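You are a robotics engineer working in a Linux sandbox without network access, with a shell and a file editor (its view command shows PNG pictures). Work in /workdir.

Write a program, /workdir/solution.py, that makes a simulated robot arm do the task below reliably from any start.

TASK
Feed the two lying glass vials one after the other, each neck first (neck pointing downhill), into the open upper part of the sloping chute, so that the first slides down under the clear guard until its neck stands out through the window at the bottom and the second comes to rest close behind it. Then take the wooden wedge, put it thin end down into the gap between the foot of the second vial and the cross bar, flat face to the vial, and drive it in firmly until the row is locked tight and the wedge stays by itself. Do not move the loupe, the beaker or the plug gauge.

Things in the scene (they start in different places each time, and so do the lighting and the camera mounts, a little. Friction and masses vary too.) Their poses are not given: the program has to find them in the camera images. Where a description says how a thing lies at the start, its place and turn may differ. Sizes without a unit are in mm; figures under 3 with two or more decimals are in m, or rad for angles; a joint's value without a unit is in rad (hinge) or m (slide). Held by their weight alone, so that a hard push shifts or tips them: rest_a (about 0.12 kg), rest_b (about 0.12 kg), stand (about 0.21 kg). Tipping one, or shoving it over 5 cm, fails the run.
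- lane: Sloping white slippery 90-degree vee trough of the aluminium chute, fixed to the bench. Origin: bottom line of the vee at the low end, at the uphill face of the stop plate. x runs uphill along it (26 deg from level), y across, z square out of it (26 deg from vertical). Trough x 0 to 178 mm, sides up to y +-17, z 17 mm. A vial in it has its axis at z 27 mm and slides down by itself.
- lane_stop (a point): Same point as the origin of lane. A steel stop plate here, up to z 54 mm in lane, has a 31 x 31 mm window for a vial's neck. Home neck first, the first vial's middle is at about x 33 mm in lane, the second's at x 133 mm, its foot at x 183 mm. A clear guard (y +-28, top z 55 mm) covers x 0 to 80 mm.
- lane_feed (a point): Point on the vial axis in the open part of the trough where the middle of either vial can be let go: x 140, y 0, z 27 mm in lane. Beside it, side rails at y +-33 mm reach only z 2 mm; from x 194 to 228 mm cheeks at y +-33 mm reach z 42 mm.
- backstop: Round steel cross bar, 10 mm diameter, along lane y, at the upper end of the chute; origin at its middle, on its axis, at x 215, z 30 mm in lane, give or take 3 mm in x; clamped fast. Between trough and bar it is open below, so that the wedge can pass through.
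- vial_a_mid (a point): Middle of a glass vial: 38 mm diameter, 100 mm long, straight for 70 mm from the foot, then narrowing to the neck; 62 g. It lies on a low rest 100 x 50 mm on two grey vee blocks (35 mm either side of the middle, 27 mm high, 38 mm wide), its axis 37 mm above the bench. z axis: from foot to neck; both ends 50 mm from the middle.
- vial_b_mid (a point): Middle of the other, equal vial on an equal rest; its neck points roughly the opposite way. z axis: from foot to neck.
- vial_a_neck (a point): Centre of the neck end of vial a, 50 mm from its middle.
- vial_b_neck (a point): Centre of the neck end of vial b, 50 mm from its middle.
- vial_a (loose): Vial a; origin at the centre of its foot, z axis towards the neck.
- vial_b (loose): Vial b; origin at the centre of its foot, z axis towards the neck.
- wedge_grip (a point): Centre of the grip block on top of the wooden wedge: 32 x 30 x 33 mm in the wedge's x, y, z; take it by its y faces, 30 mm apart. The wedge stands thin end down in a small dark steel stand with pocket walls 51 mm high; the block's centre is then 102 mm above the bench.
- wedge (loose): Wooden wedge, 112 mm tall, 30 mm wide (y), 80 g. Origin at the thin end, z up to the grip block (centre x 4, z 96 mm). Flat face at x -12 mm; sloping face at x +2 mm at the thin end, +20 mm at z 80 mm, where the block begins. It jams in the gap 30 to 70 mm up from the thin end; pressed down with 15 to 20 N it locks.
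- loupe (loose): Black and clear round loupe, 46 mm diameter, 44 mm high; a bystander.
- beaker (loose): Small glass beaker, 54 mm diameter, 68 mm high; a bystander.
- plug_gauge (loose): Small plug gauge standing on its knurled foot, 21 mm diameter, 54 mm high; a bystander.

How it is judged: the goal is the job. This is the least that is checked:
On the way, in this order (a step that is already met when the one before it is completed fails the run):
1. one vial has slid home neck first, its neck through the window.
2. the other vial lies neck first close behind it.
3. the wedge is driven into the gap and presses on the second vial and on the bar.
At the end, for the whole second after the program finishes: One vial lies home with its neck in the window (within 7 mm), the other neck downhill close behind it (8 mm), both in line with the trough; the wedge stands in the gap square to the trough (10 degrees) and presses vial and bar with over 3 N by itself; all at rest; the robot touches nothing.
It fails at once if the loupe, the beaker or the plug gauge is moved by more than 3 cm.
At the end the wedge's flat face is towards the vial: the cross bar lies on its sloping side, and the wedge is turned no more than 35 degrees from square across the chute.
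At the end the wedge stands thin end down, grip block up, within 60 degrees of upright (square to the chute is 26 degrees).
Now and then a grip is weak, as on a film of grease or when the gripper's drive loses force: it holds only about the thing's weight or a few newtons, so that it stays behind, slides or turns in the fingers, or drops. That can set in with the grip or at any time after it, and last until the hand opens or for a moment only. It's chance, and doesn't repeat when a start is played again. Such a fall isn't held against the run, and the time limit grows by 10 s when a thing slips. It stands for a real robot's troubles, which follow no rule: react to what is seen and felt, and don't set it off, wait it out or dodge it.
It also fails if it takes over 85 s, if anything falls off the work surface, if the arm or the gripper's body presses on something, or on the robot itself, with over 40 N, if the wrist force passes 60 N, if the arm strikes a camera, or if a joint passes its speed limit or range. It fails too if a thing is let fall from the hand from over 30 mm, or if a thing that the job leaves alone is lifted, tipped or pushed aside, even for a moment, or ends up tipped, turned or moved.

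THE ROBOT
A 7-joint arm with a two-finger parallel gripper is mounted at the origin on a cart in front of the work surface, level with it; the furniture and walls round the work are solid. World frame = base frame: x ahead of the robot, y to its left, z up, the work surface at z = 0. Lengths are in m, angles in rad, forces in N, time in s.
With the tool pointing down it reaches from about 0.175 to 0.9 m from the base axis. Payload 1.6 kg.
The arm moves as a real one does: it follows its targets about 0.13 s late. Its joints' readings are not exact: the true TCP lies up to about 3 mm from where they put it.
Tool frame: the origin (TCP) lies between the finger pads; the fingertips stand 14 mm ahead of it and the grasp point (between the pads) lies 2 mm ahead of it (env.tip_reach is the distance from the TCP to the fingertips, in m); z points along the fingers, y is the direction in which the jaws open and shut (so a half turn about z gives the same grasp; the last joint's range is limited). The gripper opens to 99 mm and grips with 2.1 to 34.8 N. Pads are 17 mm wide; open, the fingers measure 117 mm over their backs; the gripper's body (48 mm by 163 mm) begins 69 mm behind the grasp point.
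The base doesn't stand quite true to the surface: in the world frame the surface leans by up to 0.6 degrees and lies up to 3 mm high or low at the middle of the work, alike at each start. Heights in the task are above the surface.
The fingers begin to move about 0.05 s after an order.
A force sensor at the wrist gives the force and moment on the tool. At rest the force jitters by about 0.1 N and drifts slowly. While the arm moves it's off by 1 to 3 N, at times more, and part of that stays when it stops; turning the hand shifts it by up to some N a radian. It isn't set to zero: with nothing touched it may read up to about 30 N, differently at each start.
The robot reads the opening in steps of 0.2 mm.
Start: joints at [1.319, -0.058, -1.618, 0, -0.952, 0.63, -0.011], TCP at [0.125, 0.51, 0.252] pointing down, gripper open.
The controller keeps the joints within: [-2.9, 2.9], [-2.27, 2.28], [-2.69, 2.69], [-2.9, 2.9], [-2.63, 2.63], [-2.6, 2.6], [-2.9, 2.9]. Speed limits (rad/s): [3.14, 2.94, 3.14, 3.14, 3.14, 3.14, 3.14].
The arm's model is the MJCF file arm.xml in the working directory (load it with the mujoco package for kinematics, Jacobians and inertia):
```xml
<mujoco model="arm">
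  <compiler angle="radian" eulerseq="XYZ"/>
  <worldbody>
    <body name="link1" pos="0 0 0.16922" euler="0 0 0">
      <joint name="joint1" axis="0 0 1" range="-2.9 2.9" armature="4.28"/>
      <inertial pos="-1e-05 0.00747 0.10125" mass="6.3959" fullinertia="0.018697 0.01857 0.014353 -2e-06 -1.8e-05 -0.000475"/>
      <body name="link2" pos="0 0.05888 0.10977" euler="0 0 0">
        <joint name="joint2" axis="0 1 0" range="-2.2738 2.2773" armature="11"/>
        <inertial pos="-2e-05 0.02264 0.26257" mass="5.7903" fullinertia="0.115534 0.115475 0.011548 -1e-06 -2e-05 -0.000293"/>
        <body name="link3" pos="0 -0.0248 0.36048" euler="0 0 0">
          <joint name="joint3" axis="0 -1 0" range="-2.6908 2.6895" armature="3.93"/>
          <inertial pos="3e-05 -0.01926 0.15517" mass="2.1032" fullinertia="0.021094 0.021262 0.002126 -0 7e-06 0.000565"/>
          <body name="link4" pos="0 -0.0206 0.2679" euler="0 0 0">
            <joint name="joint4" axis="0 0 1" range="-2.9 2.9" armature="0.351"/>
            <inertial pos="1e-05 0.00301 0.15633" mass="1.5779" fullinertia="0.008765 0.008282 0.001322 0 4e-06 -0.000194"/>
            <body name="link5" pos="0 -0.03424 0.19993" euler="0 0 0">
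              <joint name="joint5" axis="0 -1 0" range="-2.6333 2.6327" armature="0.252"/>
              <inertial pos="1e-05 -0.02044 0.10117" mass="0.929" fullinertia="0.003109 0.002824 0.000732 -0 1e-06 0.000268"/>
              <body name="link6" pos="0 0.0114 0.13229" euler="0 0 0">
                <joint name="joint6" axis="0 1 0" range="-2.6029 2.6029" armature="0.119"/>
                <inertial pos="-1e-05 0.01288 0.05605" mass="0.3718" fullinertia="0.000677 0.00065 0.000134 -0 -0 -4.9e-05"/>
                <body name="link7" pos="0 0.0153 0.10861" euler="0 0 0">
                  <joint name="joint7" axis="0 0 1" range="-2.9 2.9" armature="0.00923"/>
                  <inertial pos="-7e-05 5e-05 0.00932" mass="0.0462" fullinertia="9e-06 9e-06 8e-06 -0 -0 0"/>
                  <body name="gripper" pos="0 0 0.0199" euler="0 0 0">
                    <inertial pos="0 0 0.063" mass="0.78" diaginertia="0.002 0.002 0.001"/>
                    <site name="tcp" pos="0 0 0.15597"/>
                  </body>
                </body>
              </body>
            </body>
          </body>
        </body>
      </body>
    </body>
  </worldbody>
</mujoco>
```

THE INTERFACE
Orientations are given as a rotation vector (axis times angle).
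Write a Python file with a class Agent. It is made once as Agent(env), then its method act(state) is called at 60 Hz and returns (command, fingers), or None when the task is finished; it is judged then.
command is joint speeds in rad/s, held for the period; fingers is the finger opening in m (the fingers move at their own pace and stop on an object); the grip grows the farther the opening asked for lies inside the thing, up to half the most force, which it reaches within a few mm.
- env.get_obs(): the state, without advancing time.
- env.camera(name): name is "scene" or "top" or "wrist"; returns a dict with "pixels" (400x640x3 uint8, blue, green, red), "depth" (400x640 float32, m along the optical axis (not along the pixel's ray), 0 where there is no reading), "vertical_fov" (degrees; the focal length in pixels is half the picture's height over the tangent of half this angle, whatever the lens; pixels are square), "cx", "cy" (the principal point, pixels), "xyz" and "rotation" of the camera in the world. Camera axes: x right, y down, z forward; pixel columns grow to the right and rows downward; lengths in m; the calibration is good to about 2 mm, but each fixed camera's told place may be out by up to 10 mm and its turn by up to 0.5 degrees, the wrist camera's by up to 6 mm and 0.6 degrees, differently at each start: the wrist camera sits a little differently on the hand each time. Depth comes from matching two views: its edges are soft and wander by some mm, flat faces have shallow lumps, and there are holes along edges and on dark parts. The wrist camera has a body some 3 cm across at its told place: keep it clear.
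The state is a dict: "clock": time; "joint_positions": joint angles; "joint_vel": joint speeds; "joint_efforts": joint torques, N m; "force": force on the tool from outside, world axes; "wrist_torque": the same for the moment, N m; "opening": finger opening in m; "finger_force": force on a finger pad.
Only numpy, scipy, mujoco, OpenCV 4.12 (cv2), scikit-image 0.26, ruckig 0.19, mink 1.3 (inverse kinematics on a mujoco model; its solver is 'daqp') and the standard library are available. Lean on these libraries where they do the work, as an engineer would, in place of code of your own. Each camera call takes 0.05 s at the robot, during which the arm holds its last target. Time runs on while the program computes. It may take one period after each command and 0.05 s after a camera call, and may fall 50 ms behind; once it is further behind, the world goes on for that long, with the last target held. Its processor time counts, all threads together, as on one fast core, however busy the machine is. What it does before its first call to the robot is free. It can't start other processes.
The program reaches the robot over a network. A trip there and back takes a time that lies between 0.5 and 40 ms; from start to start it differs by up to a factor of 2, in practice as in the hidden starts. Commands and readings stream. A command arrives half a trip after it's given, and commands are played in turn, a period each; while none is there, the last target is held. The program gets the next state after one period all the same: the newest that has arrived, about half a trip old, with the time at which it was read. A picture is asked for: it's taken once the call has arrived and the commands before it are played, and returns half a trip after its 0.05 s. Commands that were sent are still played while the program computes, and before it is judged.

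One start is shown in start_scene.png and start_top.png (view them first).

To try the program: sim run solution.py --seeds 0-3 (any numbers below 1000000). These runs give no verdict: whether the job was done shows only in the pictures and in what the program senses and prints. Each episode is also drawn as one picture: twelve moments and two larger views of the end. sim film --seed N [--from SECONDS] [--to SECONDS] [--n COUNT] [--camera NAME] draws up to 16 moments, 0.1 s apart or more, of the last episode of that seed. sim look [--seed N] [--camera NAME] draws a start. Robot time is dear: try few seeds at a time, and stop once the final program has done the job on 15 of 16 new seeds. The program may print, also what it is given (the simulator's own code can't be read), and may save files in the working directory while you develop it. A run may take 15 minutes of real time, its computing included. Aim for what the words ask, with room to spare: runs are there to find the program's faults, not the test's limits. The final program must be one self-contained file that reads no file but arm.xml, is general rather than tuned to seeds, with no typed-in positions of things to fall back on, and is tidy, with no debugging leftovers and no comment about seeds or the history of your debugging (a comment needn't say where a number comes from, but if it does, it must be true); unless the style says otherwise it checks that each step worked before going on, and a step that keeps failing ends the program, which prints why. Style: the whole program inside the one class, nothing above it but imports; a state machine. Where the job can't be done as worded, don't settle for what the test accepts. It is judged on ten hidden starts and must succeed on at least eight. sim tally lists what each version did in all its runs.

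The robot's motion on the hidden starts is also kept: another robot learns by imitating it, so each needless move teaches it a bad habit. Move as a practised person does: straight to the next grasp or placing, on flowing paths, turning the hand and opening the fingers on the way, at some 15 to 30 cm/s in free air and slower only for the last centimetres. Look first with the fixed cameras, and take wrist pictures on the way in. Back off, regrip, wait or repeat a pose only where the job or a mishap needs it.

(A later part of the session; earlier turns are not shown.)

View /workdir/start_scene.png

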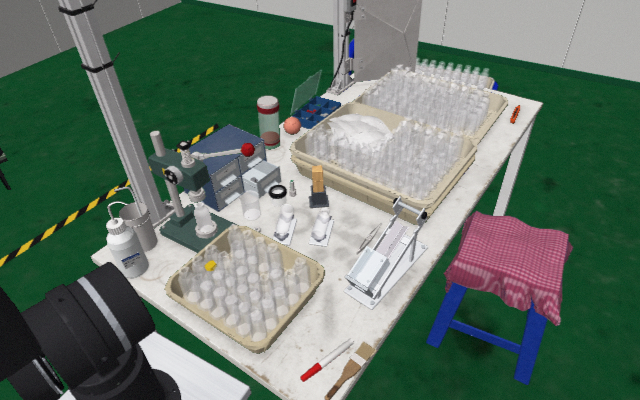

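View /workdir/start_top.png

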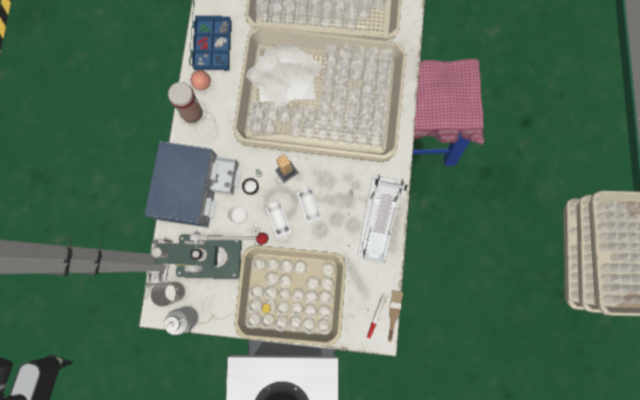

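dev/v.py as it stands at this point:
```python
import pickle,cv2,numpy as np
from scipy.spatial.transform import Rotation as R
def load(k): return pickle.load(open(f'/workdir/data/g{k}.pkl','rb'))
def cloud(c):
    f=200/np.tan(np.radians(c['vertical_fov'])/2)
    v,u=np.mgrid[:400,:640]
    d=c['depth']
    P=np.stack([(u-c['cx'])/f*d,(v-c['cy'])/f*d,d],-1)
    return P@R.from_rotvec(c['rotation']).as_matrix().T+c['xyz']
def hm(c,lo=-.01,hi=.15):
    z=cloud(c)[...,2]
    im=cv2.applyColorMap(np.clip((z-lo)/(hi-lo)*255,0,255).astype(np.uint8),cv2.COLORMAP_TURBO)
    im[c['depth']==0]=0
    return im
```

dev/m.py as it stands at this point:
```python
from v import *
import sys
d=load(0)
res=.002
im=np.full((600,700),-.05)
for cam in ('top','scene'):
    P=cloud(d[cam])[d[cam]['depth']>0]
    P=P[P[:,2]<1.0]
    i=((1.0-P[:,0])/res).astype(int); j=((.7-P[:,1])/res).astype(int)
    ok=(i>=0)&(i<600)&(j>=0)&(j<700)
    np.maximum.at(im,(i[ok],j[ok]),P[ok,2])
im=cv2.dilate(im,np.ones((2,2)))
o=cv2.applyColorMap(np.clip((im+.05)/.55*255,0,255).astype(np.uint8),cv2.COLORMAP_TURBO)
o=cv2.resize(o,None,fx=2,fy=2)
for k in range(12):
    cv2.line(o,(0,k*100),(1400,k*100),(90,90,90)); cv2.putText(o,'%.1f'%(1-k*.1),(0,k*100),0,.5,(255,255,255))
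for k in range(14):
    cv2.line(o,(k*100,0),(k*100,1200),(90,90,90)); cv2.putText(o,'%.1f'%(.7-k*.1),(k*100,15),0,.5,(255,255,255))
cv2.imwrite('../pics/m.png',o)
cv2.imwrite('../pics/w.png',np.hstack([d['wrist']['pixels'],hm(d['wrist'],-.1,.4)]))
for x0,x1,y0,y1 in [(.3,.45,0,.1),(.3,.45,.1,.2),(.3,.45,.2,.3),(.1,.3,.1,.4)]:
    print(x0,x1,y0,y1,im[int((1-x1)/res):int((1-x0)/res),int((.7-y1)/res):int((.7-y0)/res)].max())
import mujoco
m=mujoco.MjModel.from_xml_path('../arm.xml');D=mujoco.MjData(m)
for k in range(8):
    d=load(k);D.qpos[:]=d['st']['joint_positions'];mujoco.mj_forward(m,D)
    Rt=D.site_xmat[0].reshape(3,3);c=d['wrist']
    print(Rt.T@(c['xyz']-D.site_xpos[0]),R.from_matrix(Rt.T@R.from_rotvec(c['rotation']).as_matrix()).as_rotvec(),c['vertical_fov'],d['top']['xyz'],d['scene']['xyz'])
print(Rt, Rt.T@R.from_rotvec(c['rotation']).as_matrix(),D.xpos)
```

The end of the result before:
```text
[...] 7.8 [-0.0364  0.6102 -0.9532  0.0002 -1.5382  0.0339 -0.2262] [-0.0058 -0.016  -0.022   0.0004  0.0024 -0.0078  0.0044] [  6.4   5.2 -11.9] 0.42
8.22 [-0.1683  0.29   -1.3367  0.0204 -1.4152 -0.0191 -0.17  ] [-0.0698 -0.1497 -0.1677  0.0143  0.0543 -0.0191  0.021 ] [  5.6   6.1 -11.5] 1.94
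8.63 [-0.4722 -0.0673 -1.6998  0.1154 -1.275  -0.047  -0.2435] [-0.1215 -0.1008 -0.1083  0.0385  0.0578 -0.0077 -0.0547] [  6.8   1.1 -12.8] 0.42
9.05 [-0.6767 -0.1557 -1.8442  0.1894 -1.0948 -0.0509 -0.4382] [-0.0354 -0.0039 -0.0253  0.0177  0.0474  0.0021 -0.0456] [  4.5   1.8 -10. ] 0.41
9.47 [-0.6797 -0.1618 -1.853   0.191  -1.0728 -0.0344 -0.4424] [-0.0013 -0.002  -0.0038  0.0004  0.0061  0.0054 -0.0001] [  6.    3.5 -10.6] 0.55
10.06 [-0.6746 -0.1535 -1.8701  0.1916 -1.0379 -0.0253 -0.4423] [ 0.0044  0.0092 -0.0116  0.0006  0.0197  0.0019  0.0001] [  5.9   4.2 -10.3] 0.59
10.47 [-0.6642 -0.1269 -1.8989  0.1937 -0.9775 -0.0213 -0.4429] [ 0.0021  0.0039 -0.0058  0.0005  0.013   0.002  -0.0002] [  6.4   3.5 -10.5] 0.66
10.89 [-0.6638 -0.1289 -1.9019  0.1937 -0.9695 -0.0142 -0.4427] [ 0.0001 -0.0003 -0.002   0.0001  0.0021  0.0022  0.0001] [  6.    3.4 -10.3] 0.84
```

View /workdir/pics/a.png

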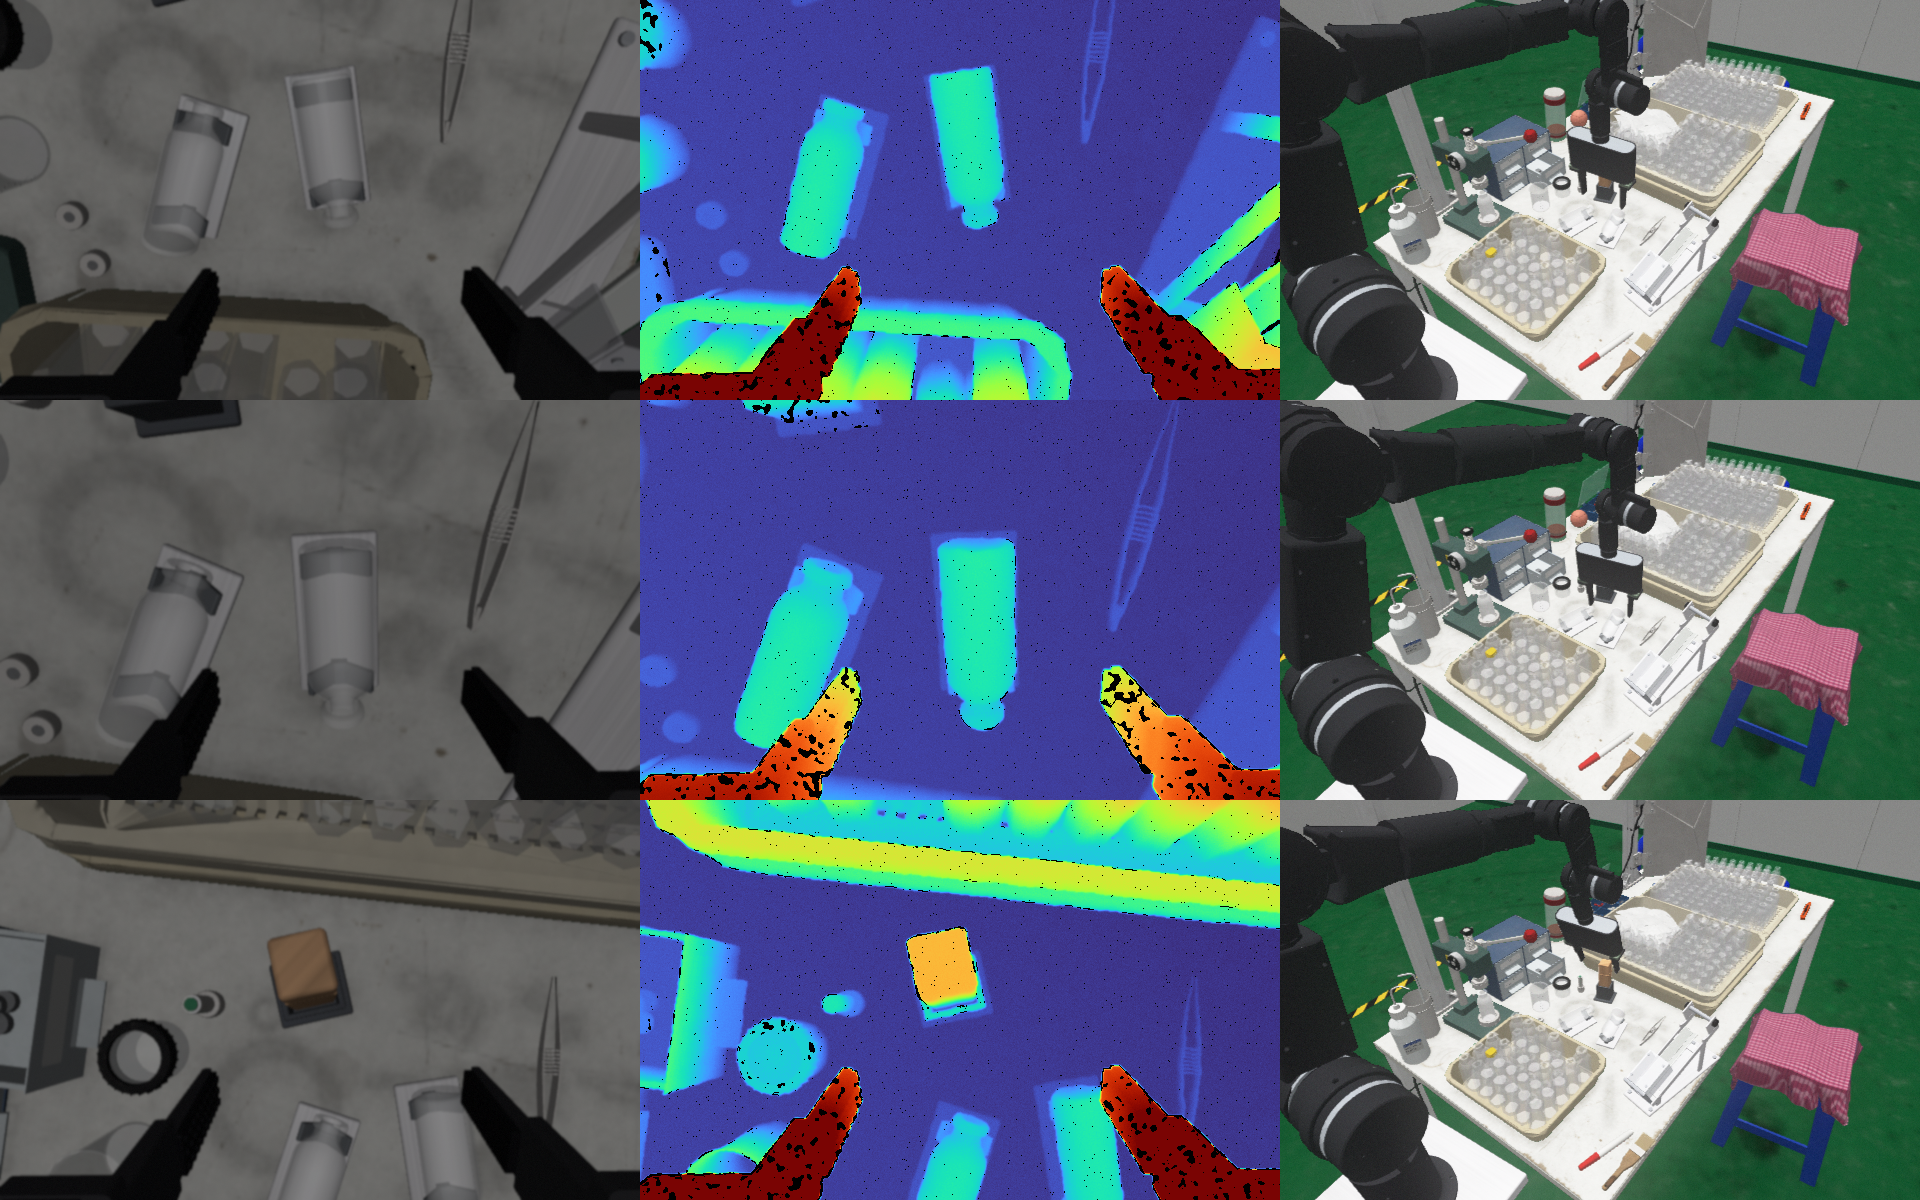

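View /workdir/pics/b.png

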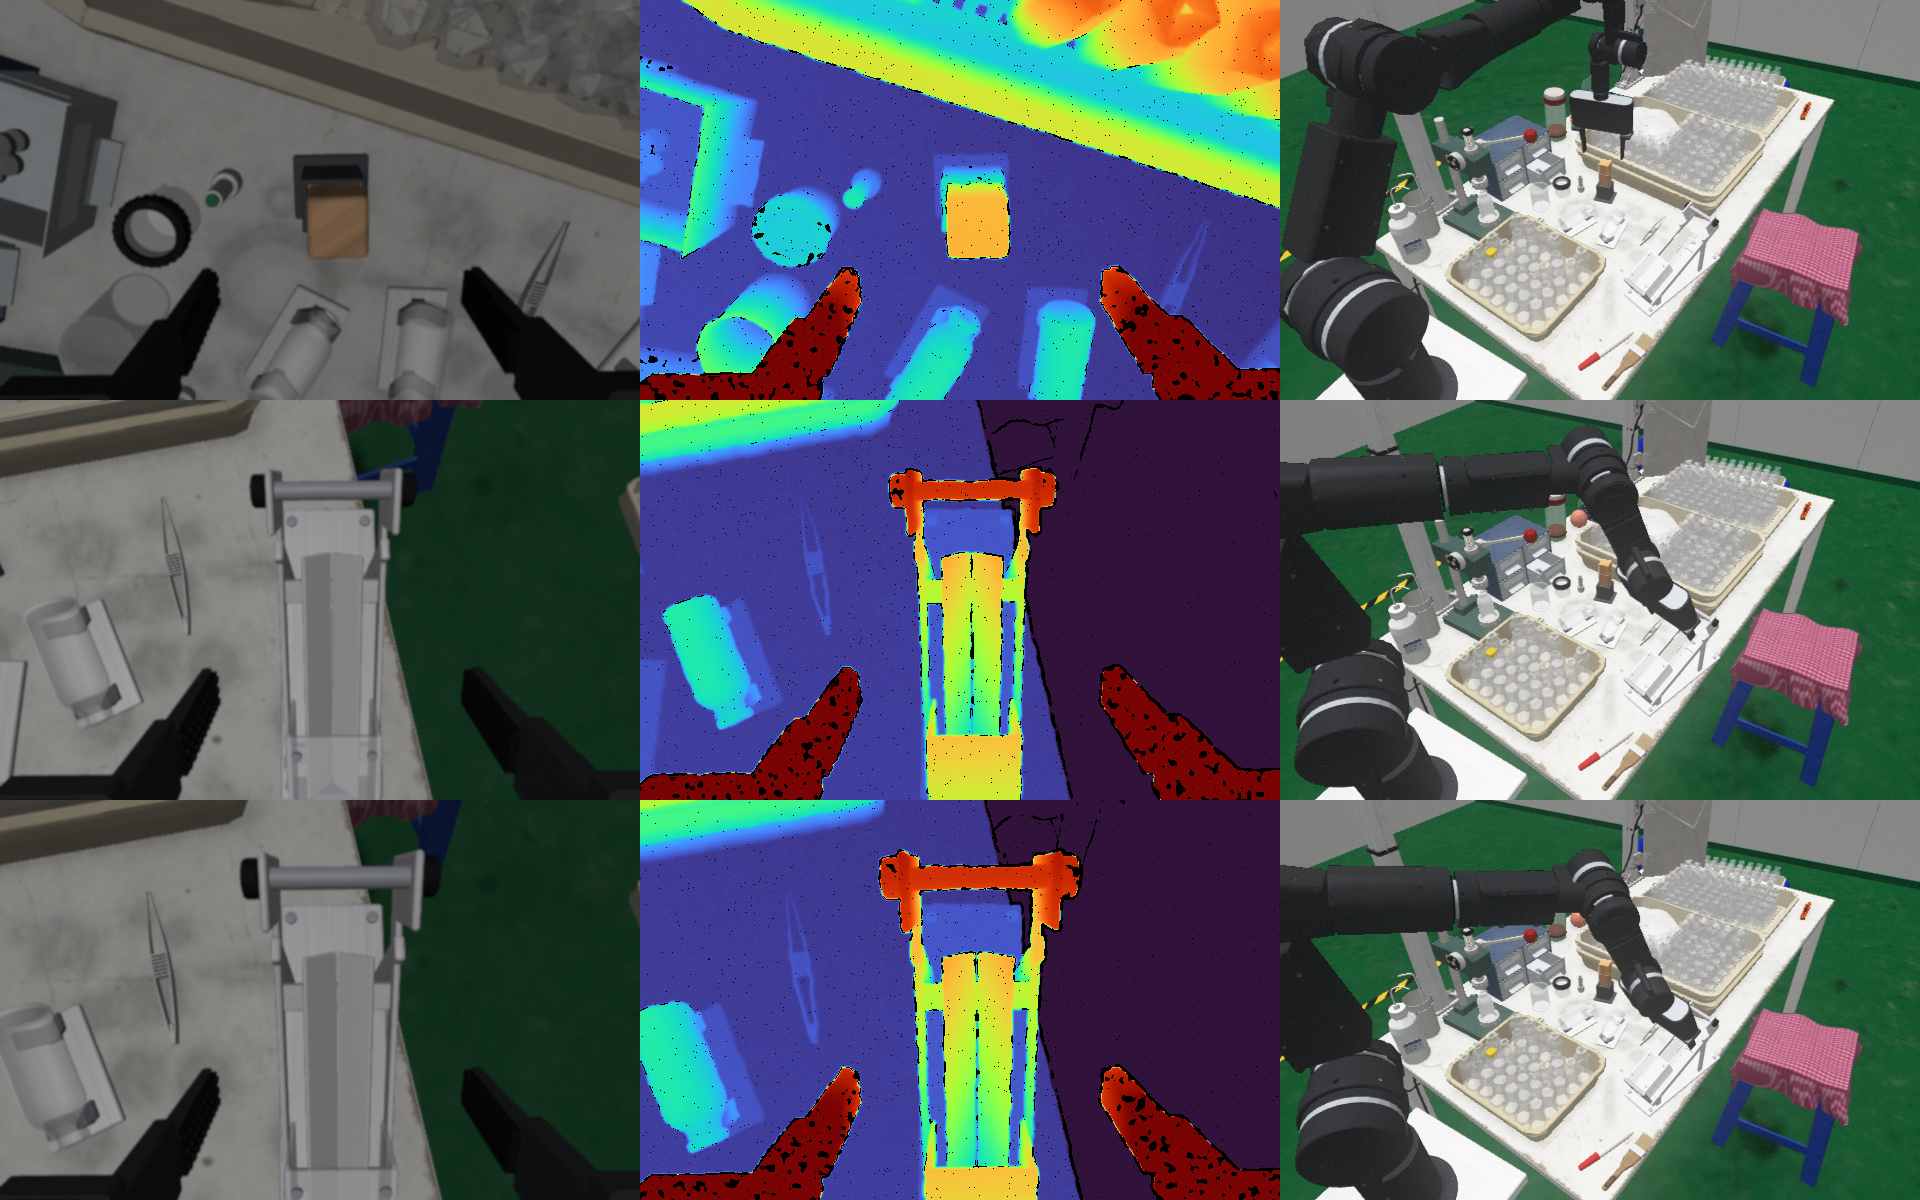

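```bash
cd /workdir/dev; cat > geo.py <<'E'
from v import *
import mujoco
from scipy.optimize import least_squares
np.set_printoptions(precision=4,suppress=True,linewidth=200)
P,L=pickle.load(open('../data/survey.pkl','rb'))
m=mujoco.MjModel.from_xml_path('../arm.xml');D=mujoco.MjData(m)
def fk(q):
    D.qpos[:]=q;mujoco.mj_forward(m,D);return D.site_xmat[0].reshape(3,3).copy(),D.site_xpos[0].copy()
def plot(sets,ax,lim,sc,step=.01):
    w,h=int((lim[1]-lim[0])*sc),int((lim[3]-lim[2])*sc);im=np.full((h,w,3),255,np.uint8)
    for k in np.arange(np.ceil(lim[0]/step),lim[1]/step):
        x=int((k*step-lim[0])*sc);cv2.line(im,(x,0),(x,h),(215,)*3);cv2.putText(im,'%d'%round(k*step*1e3),(x,10),0,.3,(0,0,0))
    for k in np.arange(np.ceil(lim[2]/step),lim[3]/step):
        y=int((lim[3]-k*step)*sc);cv2.line(im,(0,y),(w,y),(215,)*3);cv2.putText(im,'%d'%round(k*step*1e3),(0,y),0,.3,(0,0,0))
    for Q,c in zip(sets,[(200,0,0),(0,0,220),(0,150,0),(0,150,200),(150,0,150),(90,90,90)]*3):
        x=((Q[:,ax[0]]-lim[0])*sc).astype(int);y=((lim[3]-Q[:,ax[1]])*sc).astype(int);ok=(x>=0)&(x<w)&(y>=0)&(y<h);im[y[ok],x[ok]]=c
    return im
def stack(ims):
    w=max(i.shape[1] for i in ims);return np.vstack([np.pad(i,((0,4),(0,w-i.shape[1]),(0,0))) for i in ims])
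def hs(ims): return stack([i.transpose(1,0,2) for i in ims]).transpose(1,0,2)
if __name__=='__main__':
    c=cloud(P[4]['wrist'])[P[4]['wrist']['depth']>0]; c2=cloud(P[5]['wrist'])[P[5]['wrist']['depth']>0]
    def lane(p): return R.from_euler('zy',[0,-np.radians(26)]).as_matrix(),p
    yaw=-.29;o=np.array([.385,-.265,.02])
    RR=lambda y:R.from_euler('ZY',[y,-np.radians(26)]).as_matrix()
    for it in range(4):
        l=(c-o)@RR(yaw);s=c[(l[:,0]>.1)&(l[:,0]<.17)&(abs(l[:,1])<.014)&(abs(l[:,2])<.035)]
        def f(x):
            l=(s-o-RR(yaw)@[0,x[0],x[1]])@RR(yaw+x[2]);return l[:,2]-abs(l[:,1])
        x=least_squares(f,[0,0,0],loss='soft_l1',f_scale=.001).x;o=o+RR(yaw)@[0,x[0],x[1]];yaw+=x[2]
    l=(c-o)@RR(yaw);g=l[(abs(l[:,1])<.02)&(abs(l[:,2]-.055)<.005)&(l[:,0]<.12)];o=o+RR(yaw)@[np.percentile(g[:,0],99.5)-.08,0,0]
    print(o,yaw)
    ls=[(k-o)@RR(yaw) for k in (c,c2)];ls=[l[abs(l[:,1])<.06] for l in ls]
    sc=cloud(load(0)['scene']).reshape(-1,3);sc=(sc-o)@RR(yaw);sc=sc[abs(sc[:,1])<.06]
    cv2.imwrite('../pics/a.png',stack([plot([l[abs(l[:,1])<.022] for l in ls+[sc]],(0,2),(-.03,.26,-.03,.07),5000),plot([l[l[:,2]>-.025] for l in ls],(0,1),(-.03,.26,-.06,.06),5000),
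      hs([plot([l[(l[:,0]>a)&(l[:,0]<b)] for l in ls],(1,2),(-.05,.05,-.03,.06),4500) for a,b in((.05,.075),(.1,.15),(.2,.225))])]))
    S=[];F=[]
    for p in P:
        Rt,t=fk(p['st']['joint_positions']);w=(cloud(p['wrist'])[p['wrist']['depth']>0]-t)@Rt;F.append(w[w[:,2]<.025])
        R6=D.xmat[6].reshape(3,3)
        for cam in('scene','top'):
            w=(cloud(p[cam])[p[cam]['depth']>0]-D.xpos[6])@R6;S.append(w[(np.linalg.norm(w[:,:2],axis=1)<.13)&(w[:,2]<.29)])
    cv2.imwrite('../pics/b.png',stack([hs([plot(S,(a,2),(-.13,.13,-.2,.3),1800,.02) for a in(0,1)]),hs([plot(F,(0,2),(-.03,.03,-.07,.03),6000),plot(F,(1,2),(-.08,.08,-.07,.03),6000)])]))
    for p in P:
        w=cloud(p['wrist']).reshape(-1,3);w=w[(abs(w[:,2])<.008)&(p['wrist']['depth'].ravel()>0)][::10]
        A=np.c_[w[:,0]-.55,w[:,1]+.1,np.ones(len(w))];print(least_squares(lambda x:A@x-w[:,2],[0,0,0.],loss='cauchy',f_scale=.0007).x)
    for k in range(8):
        w=cloud(load(k)['top']).reshape(-1,3);w=w[(w[:,2]>.26)&(abs(w[:,1]-.03)<.04)&(abs(w[:,0]-.47)<.05)];print('knob',w.min(0),w.max(0))
E
python geo.py
```

View /workdir/pics/a.png

View /workdir/pics/b.png

```text
[ 0.4155 -0.2784  0.0307] -0.28649067177172716
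[-0.0059  0.0089  0.0016]
[-0.0068  0.0087  0.0015]
[-0.0063  0.007   0.0006]
[-0.0078  0.0092  0.0009]
[-0.0054  0.0038  0.0016]
[-0.0056  0.0035  0.0016]
knob [0.4703 0.0235 0.2699] [0.4941 0.0699 0.3326]
knob [0.4594 0.0372 0.2755] [0.4801 0.0694 0.3219]
knob [0.4615 0.0178 0.2703] [0.4868 0.0691 0.3313]
knob [0.4705 0.027  0.273 ] [0.4932 0.0682 0.3384]
knob [0.4619 0.0306 0.2632] [0.4822 0.0686 0.3193]
knob [0.4634 0.027  0.2611] [0.4879 0.0606 0.3242]
knob [0.461  0.0236 0.2603] [0.488  0.0694 0.3307]
knob [0.4608 0.0251 0.2602] [0.49   0.0696 0.3256]
```

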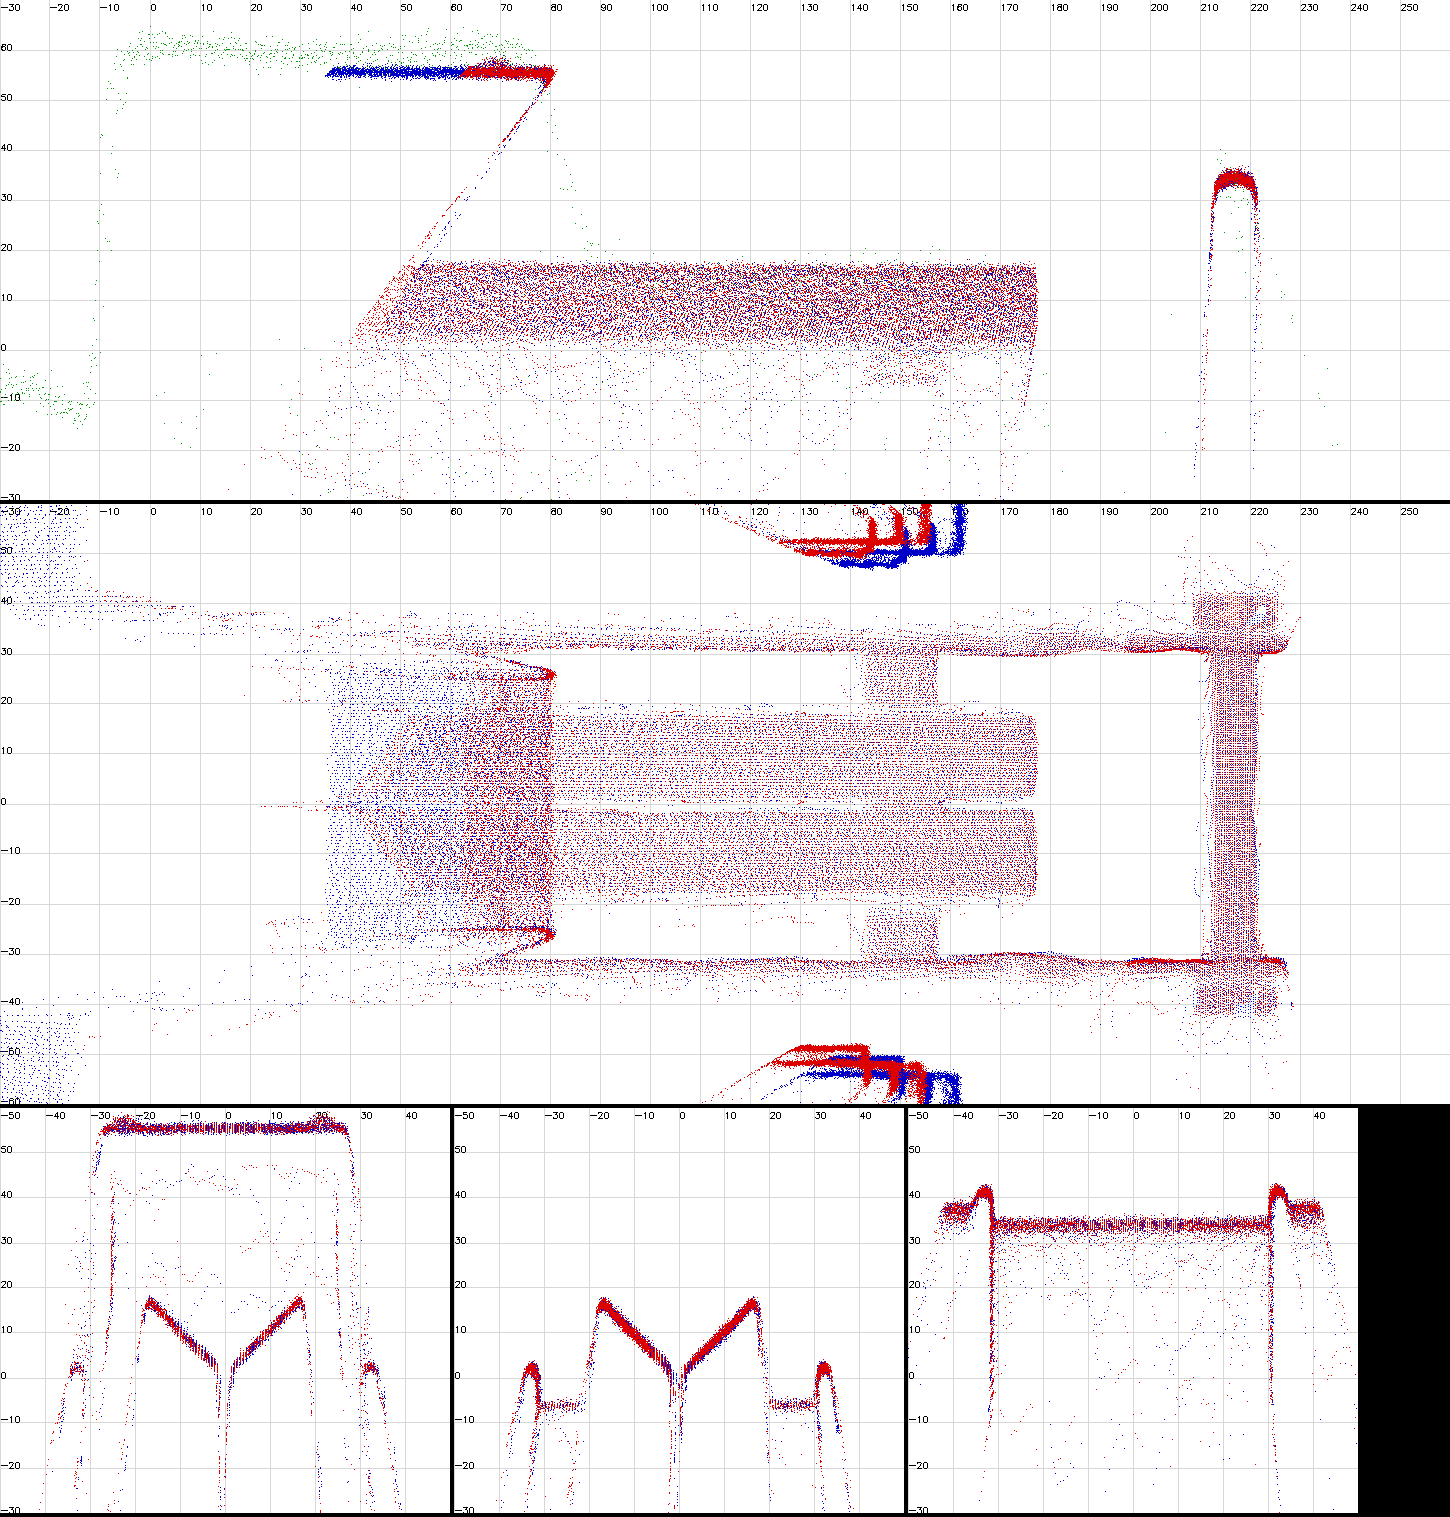

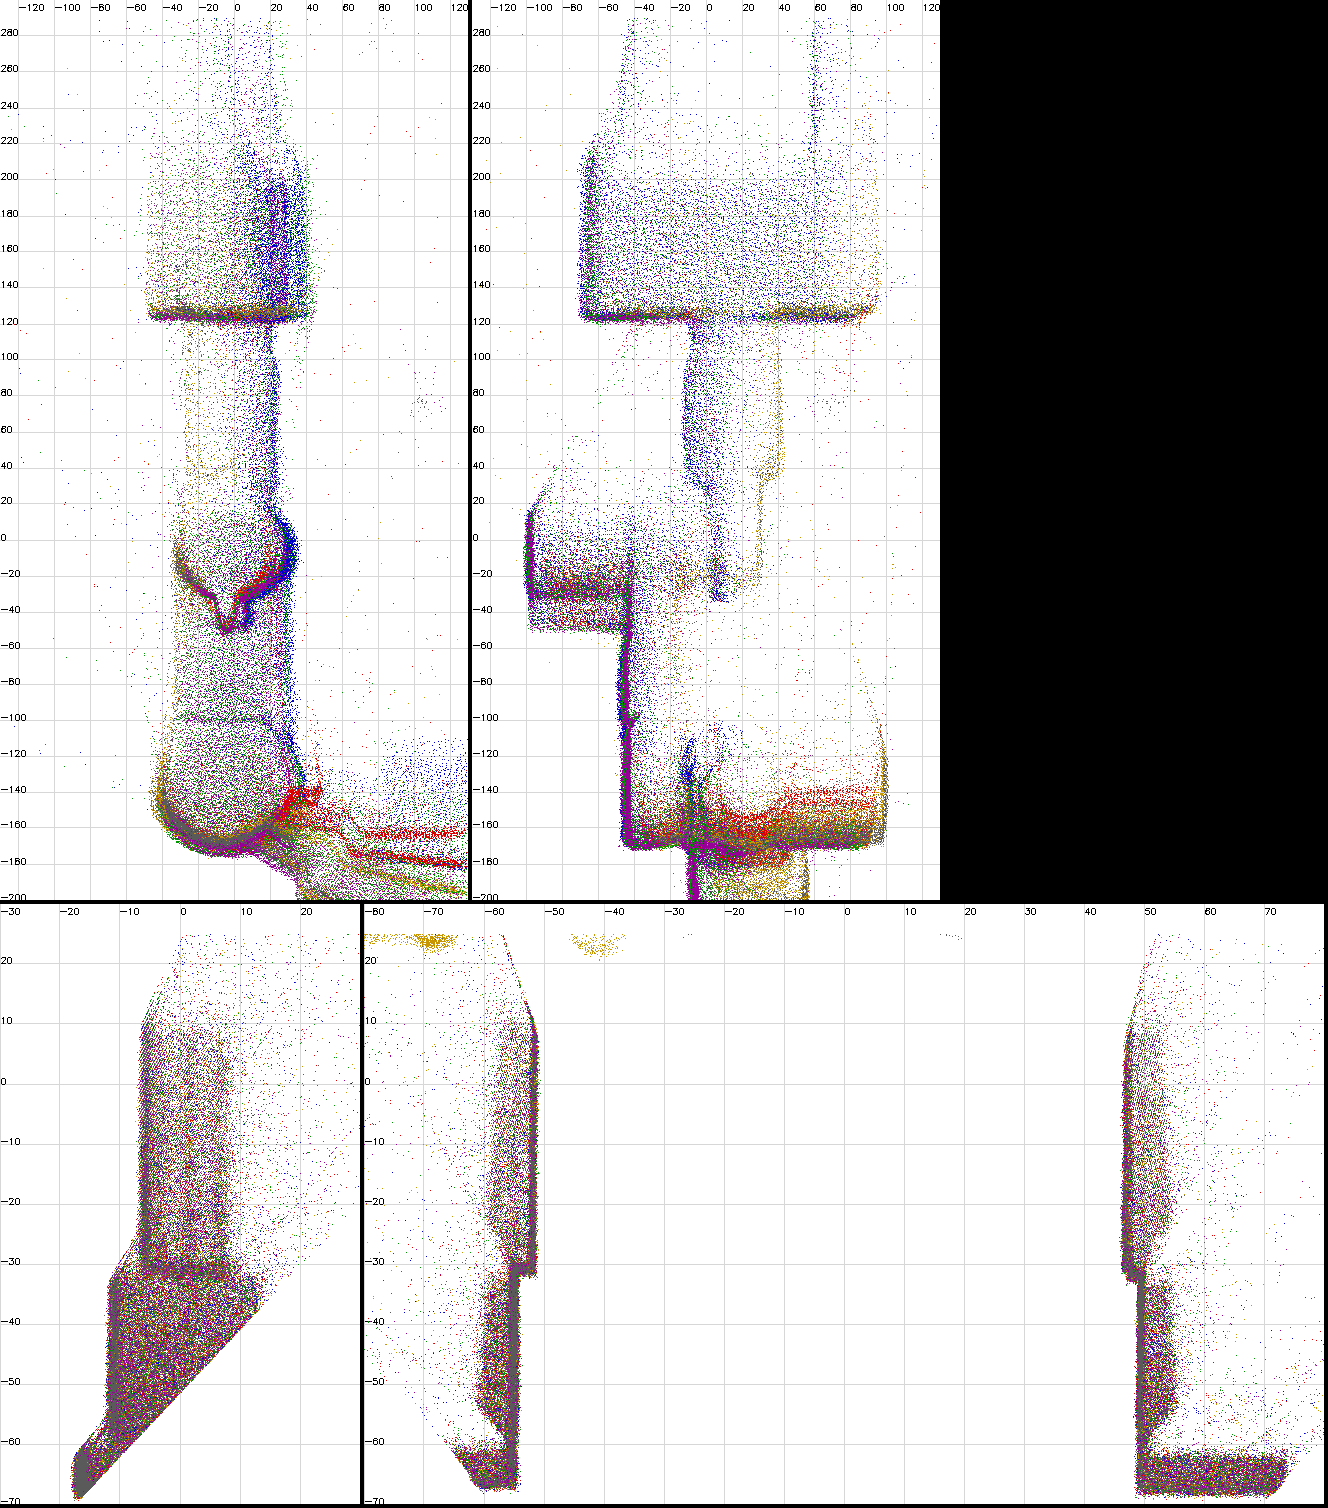

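```bash
cd /workdir/dev; cat > geo2.py <<'E'
from geo import *
ims=[]
for k in range(8):
    d=load(k);Rt,t=fk(d['st']['joint_positions']);w=(cloud(d['wrist'])[d['wrist']['depth']>0]-t)@Rt;w=w[w[:,2]<.03]
    out=[]
    for s in(-1,1):
        f=w[w[:,1]*s>0];pad=f[(f[:,2]>-.02)&(f[:,2]<.003)]
        x0=np.percentile(pad[:,0],15);inn=np.median(pad[(pad[:,0]>x0+.003)&(pad[:,0]<x0+.012)&(abs(pad[:,1])<np.percentile(abs(pad[:,1]),5)+.002),1]);
        fr=pad[(abs(pad[:,1]-inn)>.002)&(abs(pad[:,1]-inn)<.005)];x0=np.median(fr[:,0])
        tip=np.percentile(f[(abs(f[:,0]-x0)<.001)&(f[:,2]>-.02),2],98)
        car=np.median(f[(abs(f[:,1]-inn)>.008)&(f[:,0]<x0-.009),2]);carx=np.median(f[(abs(f[:,1]-inn)>.008)&(f[:,0]<x0-.009),0])
        body=f[(f[:,2]>tip-.065)&(f[:,2]<tip-.05)&(abs(f[:,1]-inn)>.005)];
        out+=[x0,inn,tip,car,carx,np.median(body[:,0])]
    print(np.array(out)*1e3)
    ims.append(np.hstack([d['wrist']['pixels'][250:330,180:240],d['wrist']['pixels'][250:330,440:500]]))
a=cv2.resize(np.vstack([np.hstack(ims[:4]),np.hstack(ims[4:])]),None,fx=3,fy=3,interpolation=0)
S=[cloud(P[i]['wrist']).reshape(-1,3) for i in(0,1)]
S=[s[(abs(s[:,0]-.565)<.07)&(abs(s[:,1]+.107)<.035)&(s[:,2]<.07)] for s in S]
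top=S[1][S[1][:,2]>.04];c=top.mean(0);c[2]=0;ax=np.linalg.svd((top-c)[:,:2]-0,full_matrices=False)[2][0];M=R.from_euler('z',np.arctan2(ax[1],ax[0])).as_matrix()
S=[(s-c)@M for s in S]
W=[cloud(x).reshape(-1,3) for x in(P[2]['wrist'],P[3]['wrist'],P[0]['scene'],load(0)['scene'])];W=[s[(abs(s[:,0]-.69)<.05)&(abs(s[:,1]+.015)<.04)&(s[:,2]<.13)] for s in W]
c=W[1][W[1][:,2]>.115].mean(0);c[2]=0;M=R.from_euler('z',.2).as_matrix();W=[(s-c)@M for s in W]
cv2.imwrite('../pics/a.png',stack([a,hs([plot([s[abs(s[:,1])<.004] for s in S],(0,2),(-.07,.07,0,.07),6000),plot([s[abs(s[:,0])<.02] for s in S],(1,2),(-.04,.04,0,.07),6000)]),hs([plot([s[abs(s[:,1])<.012] for s in W],(0,2),(-.05,.05,0,.13),5000),plot([s[abs(s[:,0])<.012] for s in W],(1,2),(-.05,.05,0,.13),5000),plot([s[s[:,2]>.03] for s in W],(0,1),(-.05,.05,-.05,.05),5000)])]))
cv2.imwrite('../pics/b.png',np.vstack([np.hstack([cv2.resize(load(k)[c]['pixels'][sl],None,fx=4,fy=4,interpolation=2) for k in range(8)]) for c,sl in(('scene',np.s_[150:225,295:355]),('top',np.s_[150:200,270:330]))]))
E
python geo2.py
```

View /workdir/pics/a.png

View /workdir/pics/b.png

```text
[ -6.0033 -51.8237   9.604  -63.5938 -16.6206 -11.1578  -5.5926  47.217    8.7856 -65.552  -16.1616 -10.6595]
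[ -6.9178 -45.9375   9.8003 -64.0715 -17.5231 -12.1486  -6.5671  53.1946   9.2662 -65.8865 -16.8399 -11.4932]
[ -9.2257 -50.0978   9.596  -66.3373 -19.7537 -14.6108  -9.282   48.8994   7.9445 -68.9697 -19.3095 -14.2255]
[ -4.3027 -50.6865  10.844  -62.2699 -14.7922  -9.3842  -4.7762  48.2956  11.8882 -63.346  -15.1075  -9.7203]
[-10.4774 -49.9663  14.5124 -73.7921 -24.6311 -15.6031  -9.6581  48.9696  15.5631 -72.0337 -23.9562 -14.7749]
[-12.926  -51.2872  13.4438 -76.6499 -27.3425 -17.971  -13.3404  47.7222  13.1129 -75.1317 -27.2685 -18.3591]
[ -9.1291 -51.7155   6.6699 -64.9389 -19.8704 -14.4522  -8.6961  47.1416   6.4568 -68.6221 -19.3613 -13.9554]
[ -9.24   -48.3128   9.1723 -65.5053 -20.0402 -14.3336  -8.3158  51.0457  10.016  -68.5867 -18.5279 -13.5802]
```

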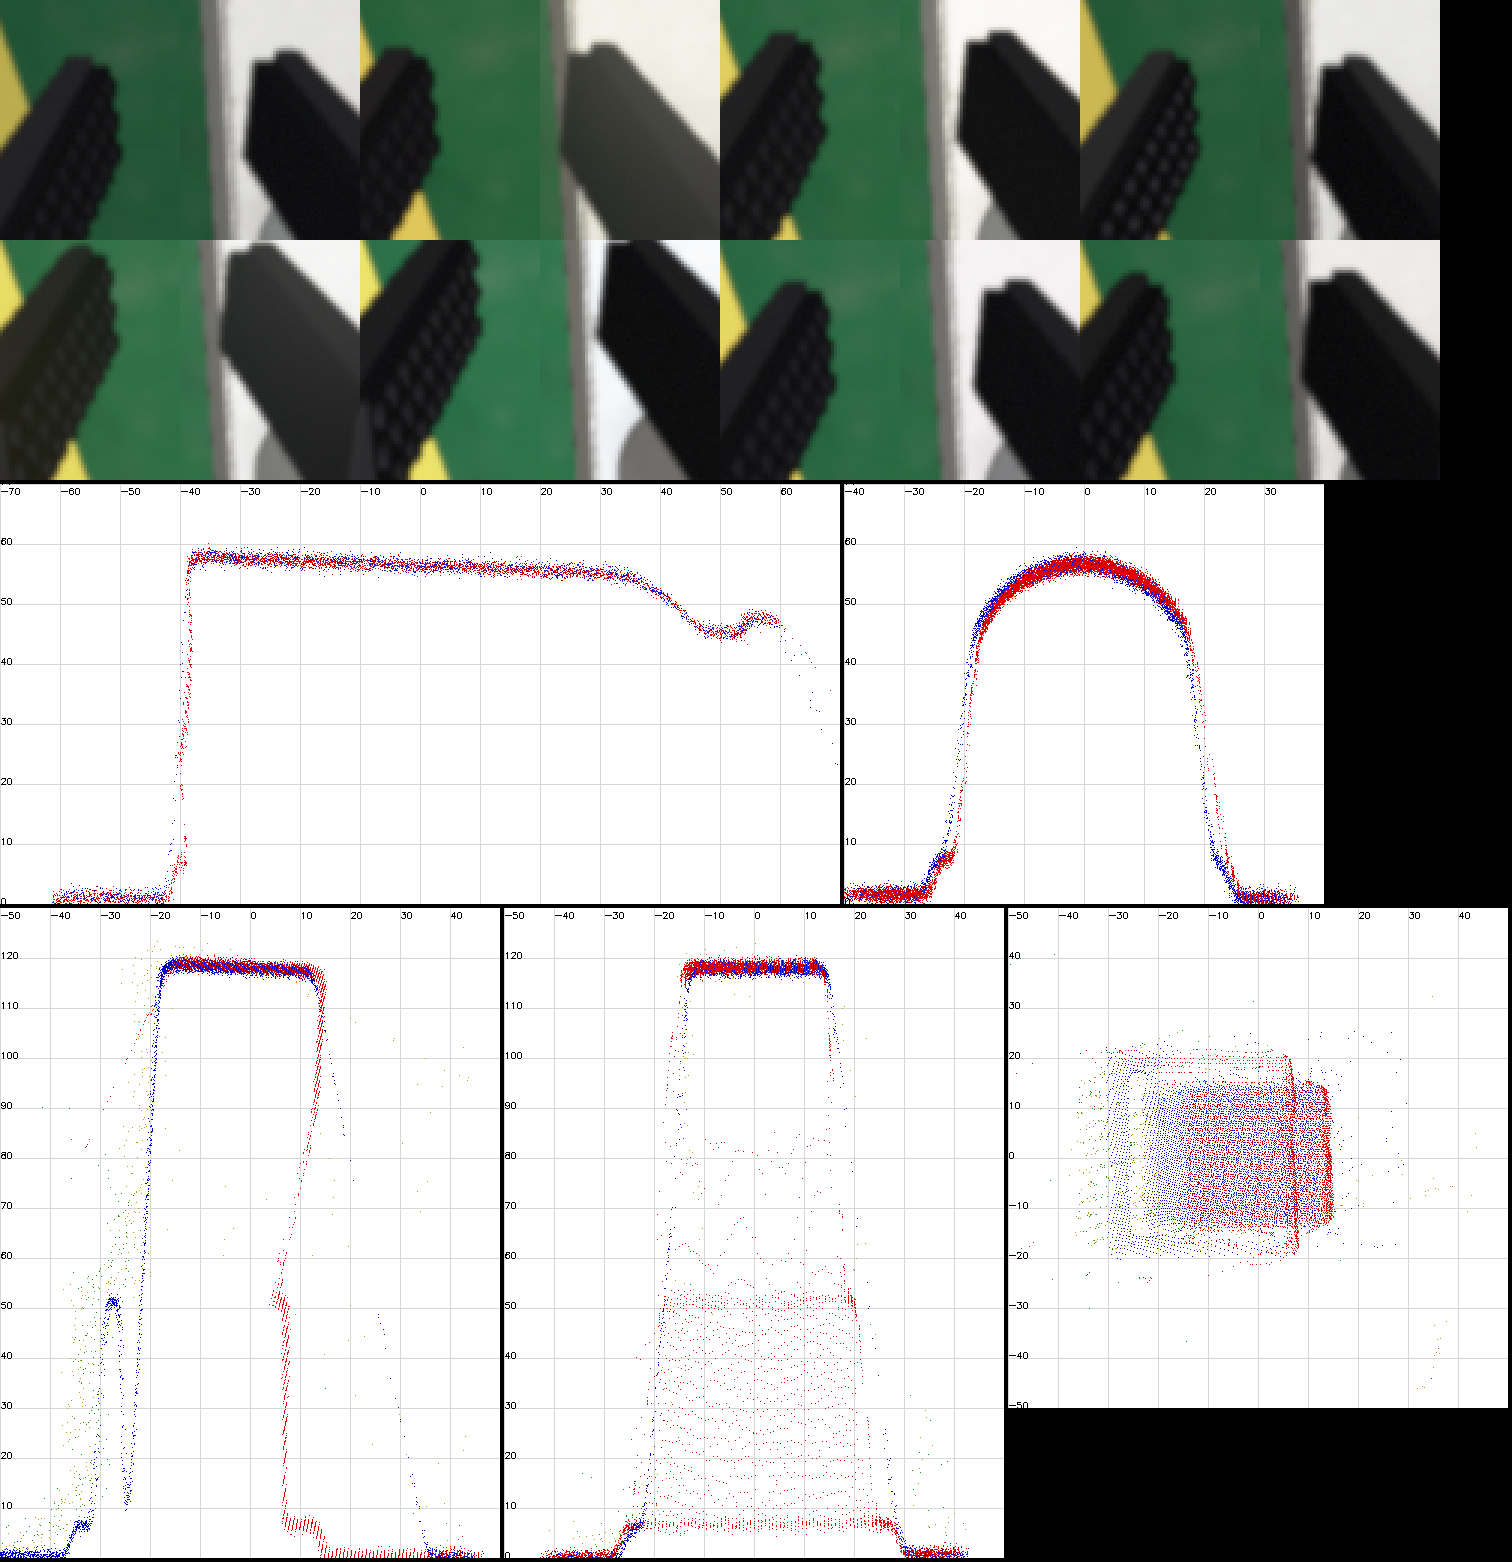

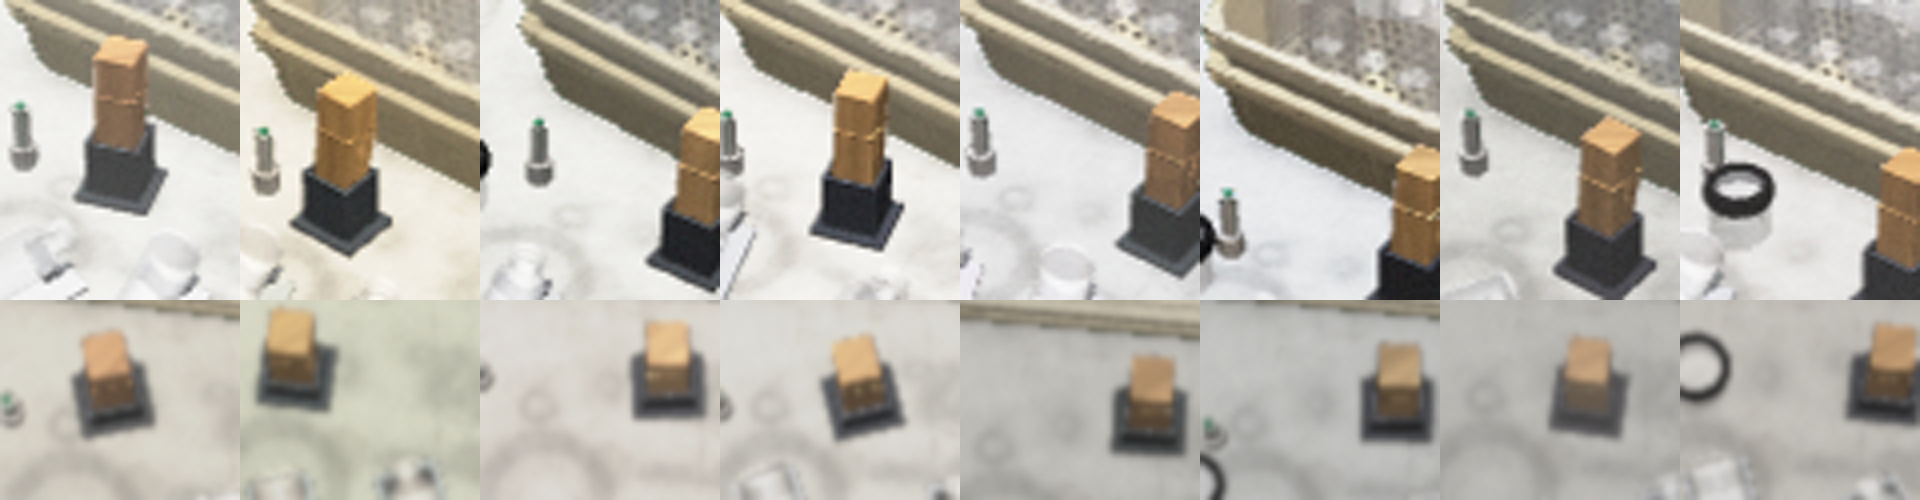

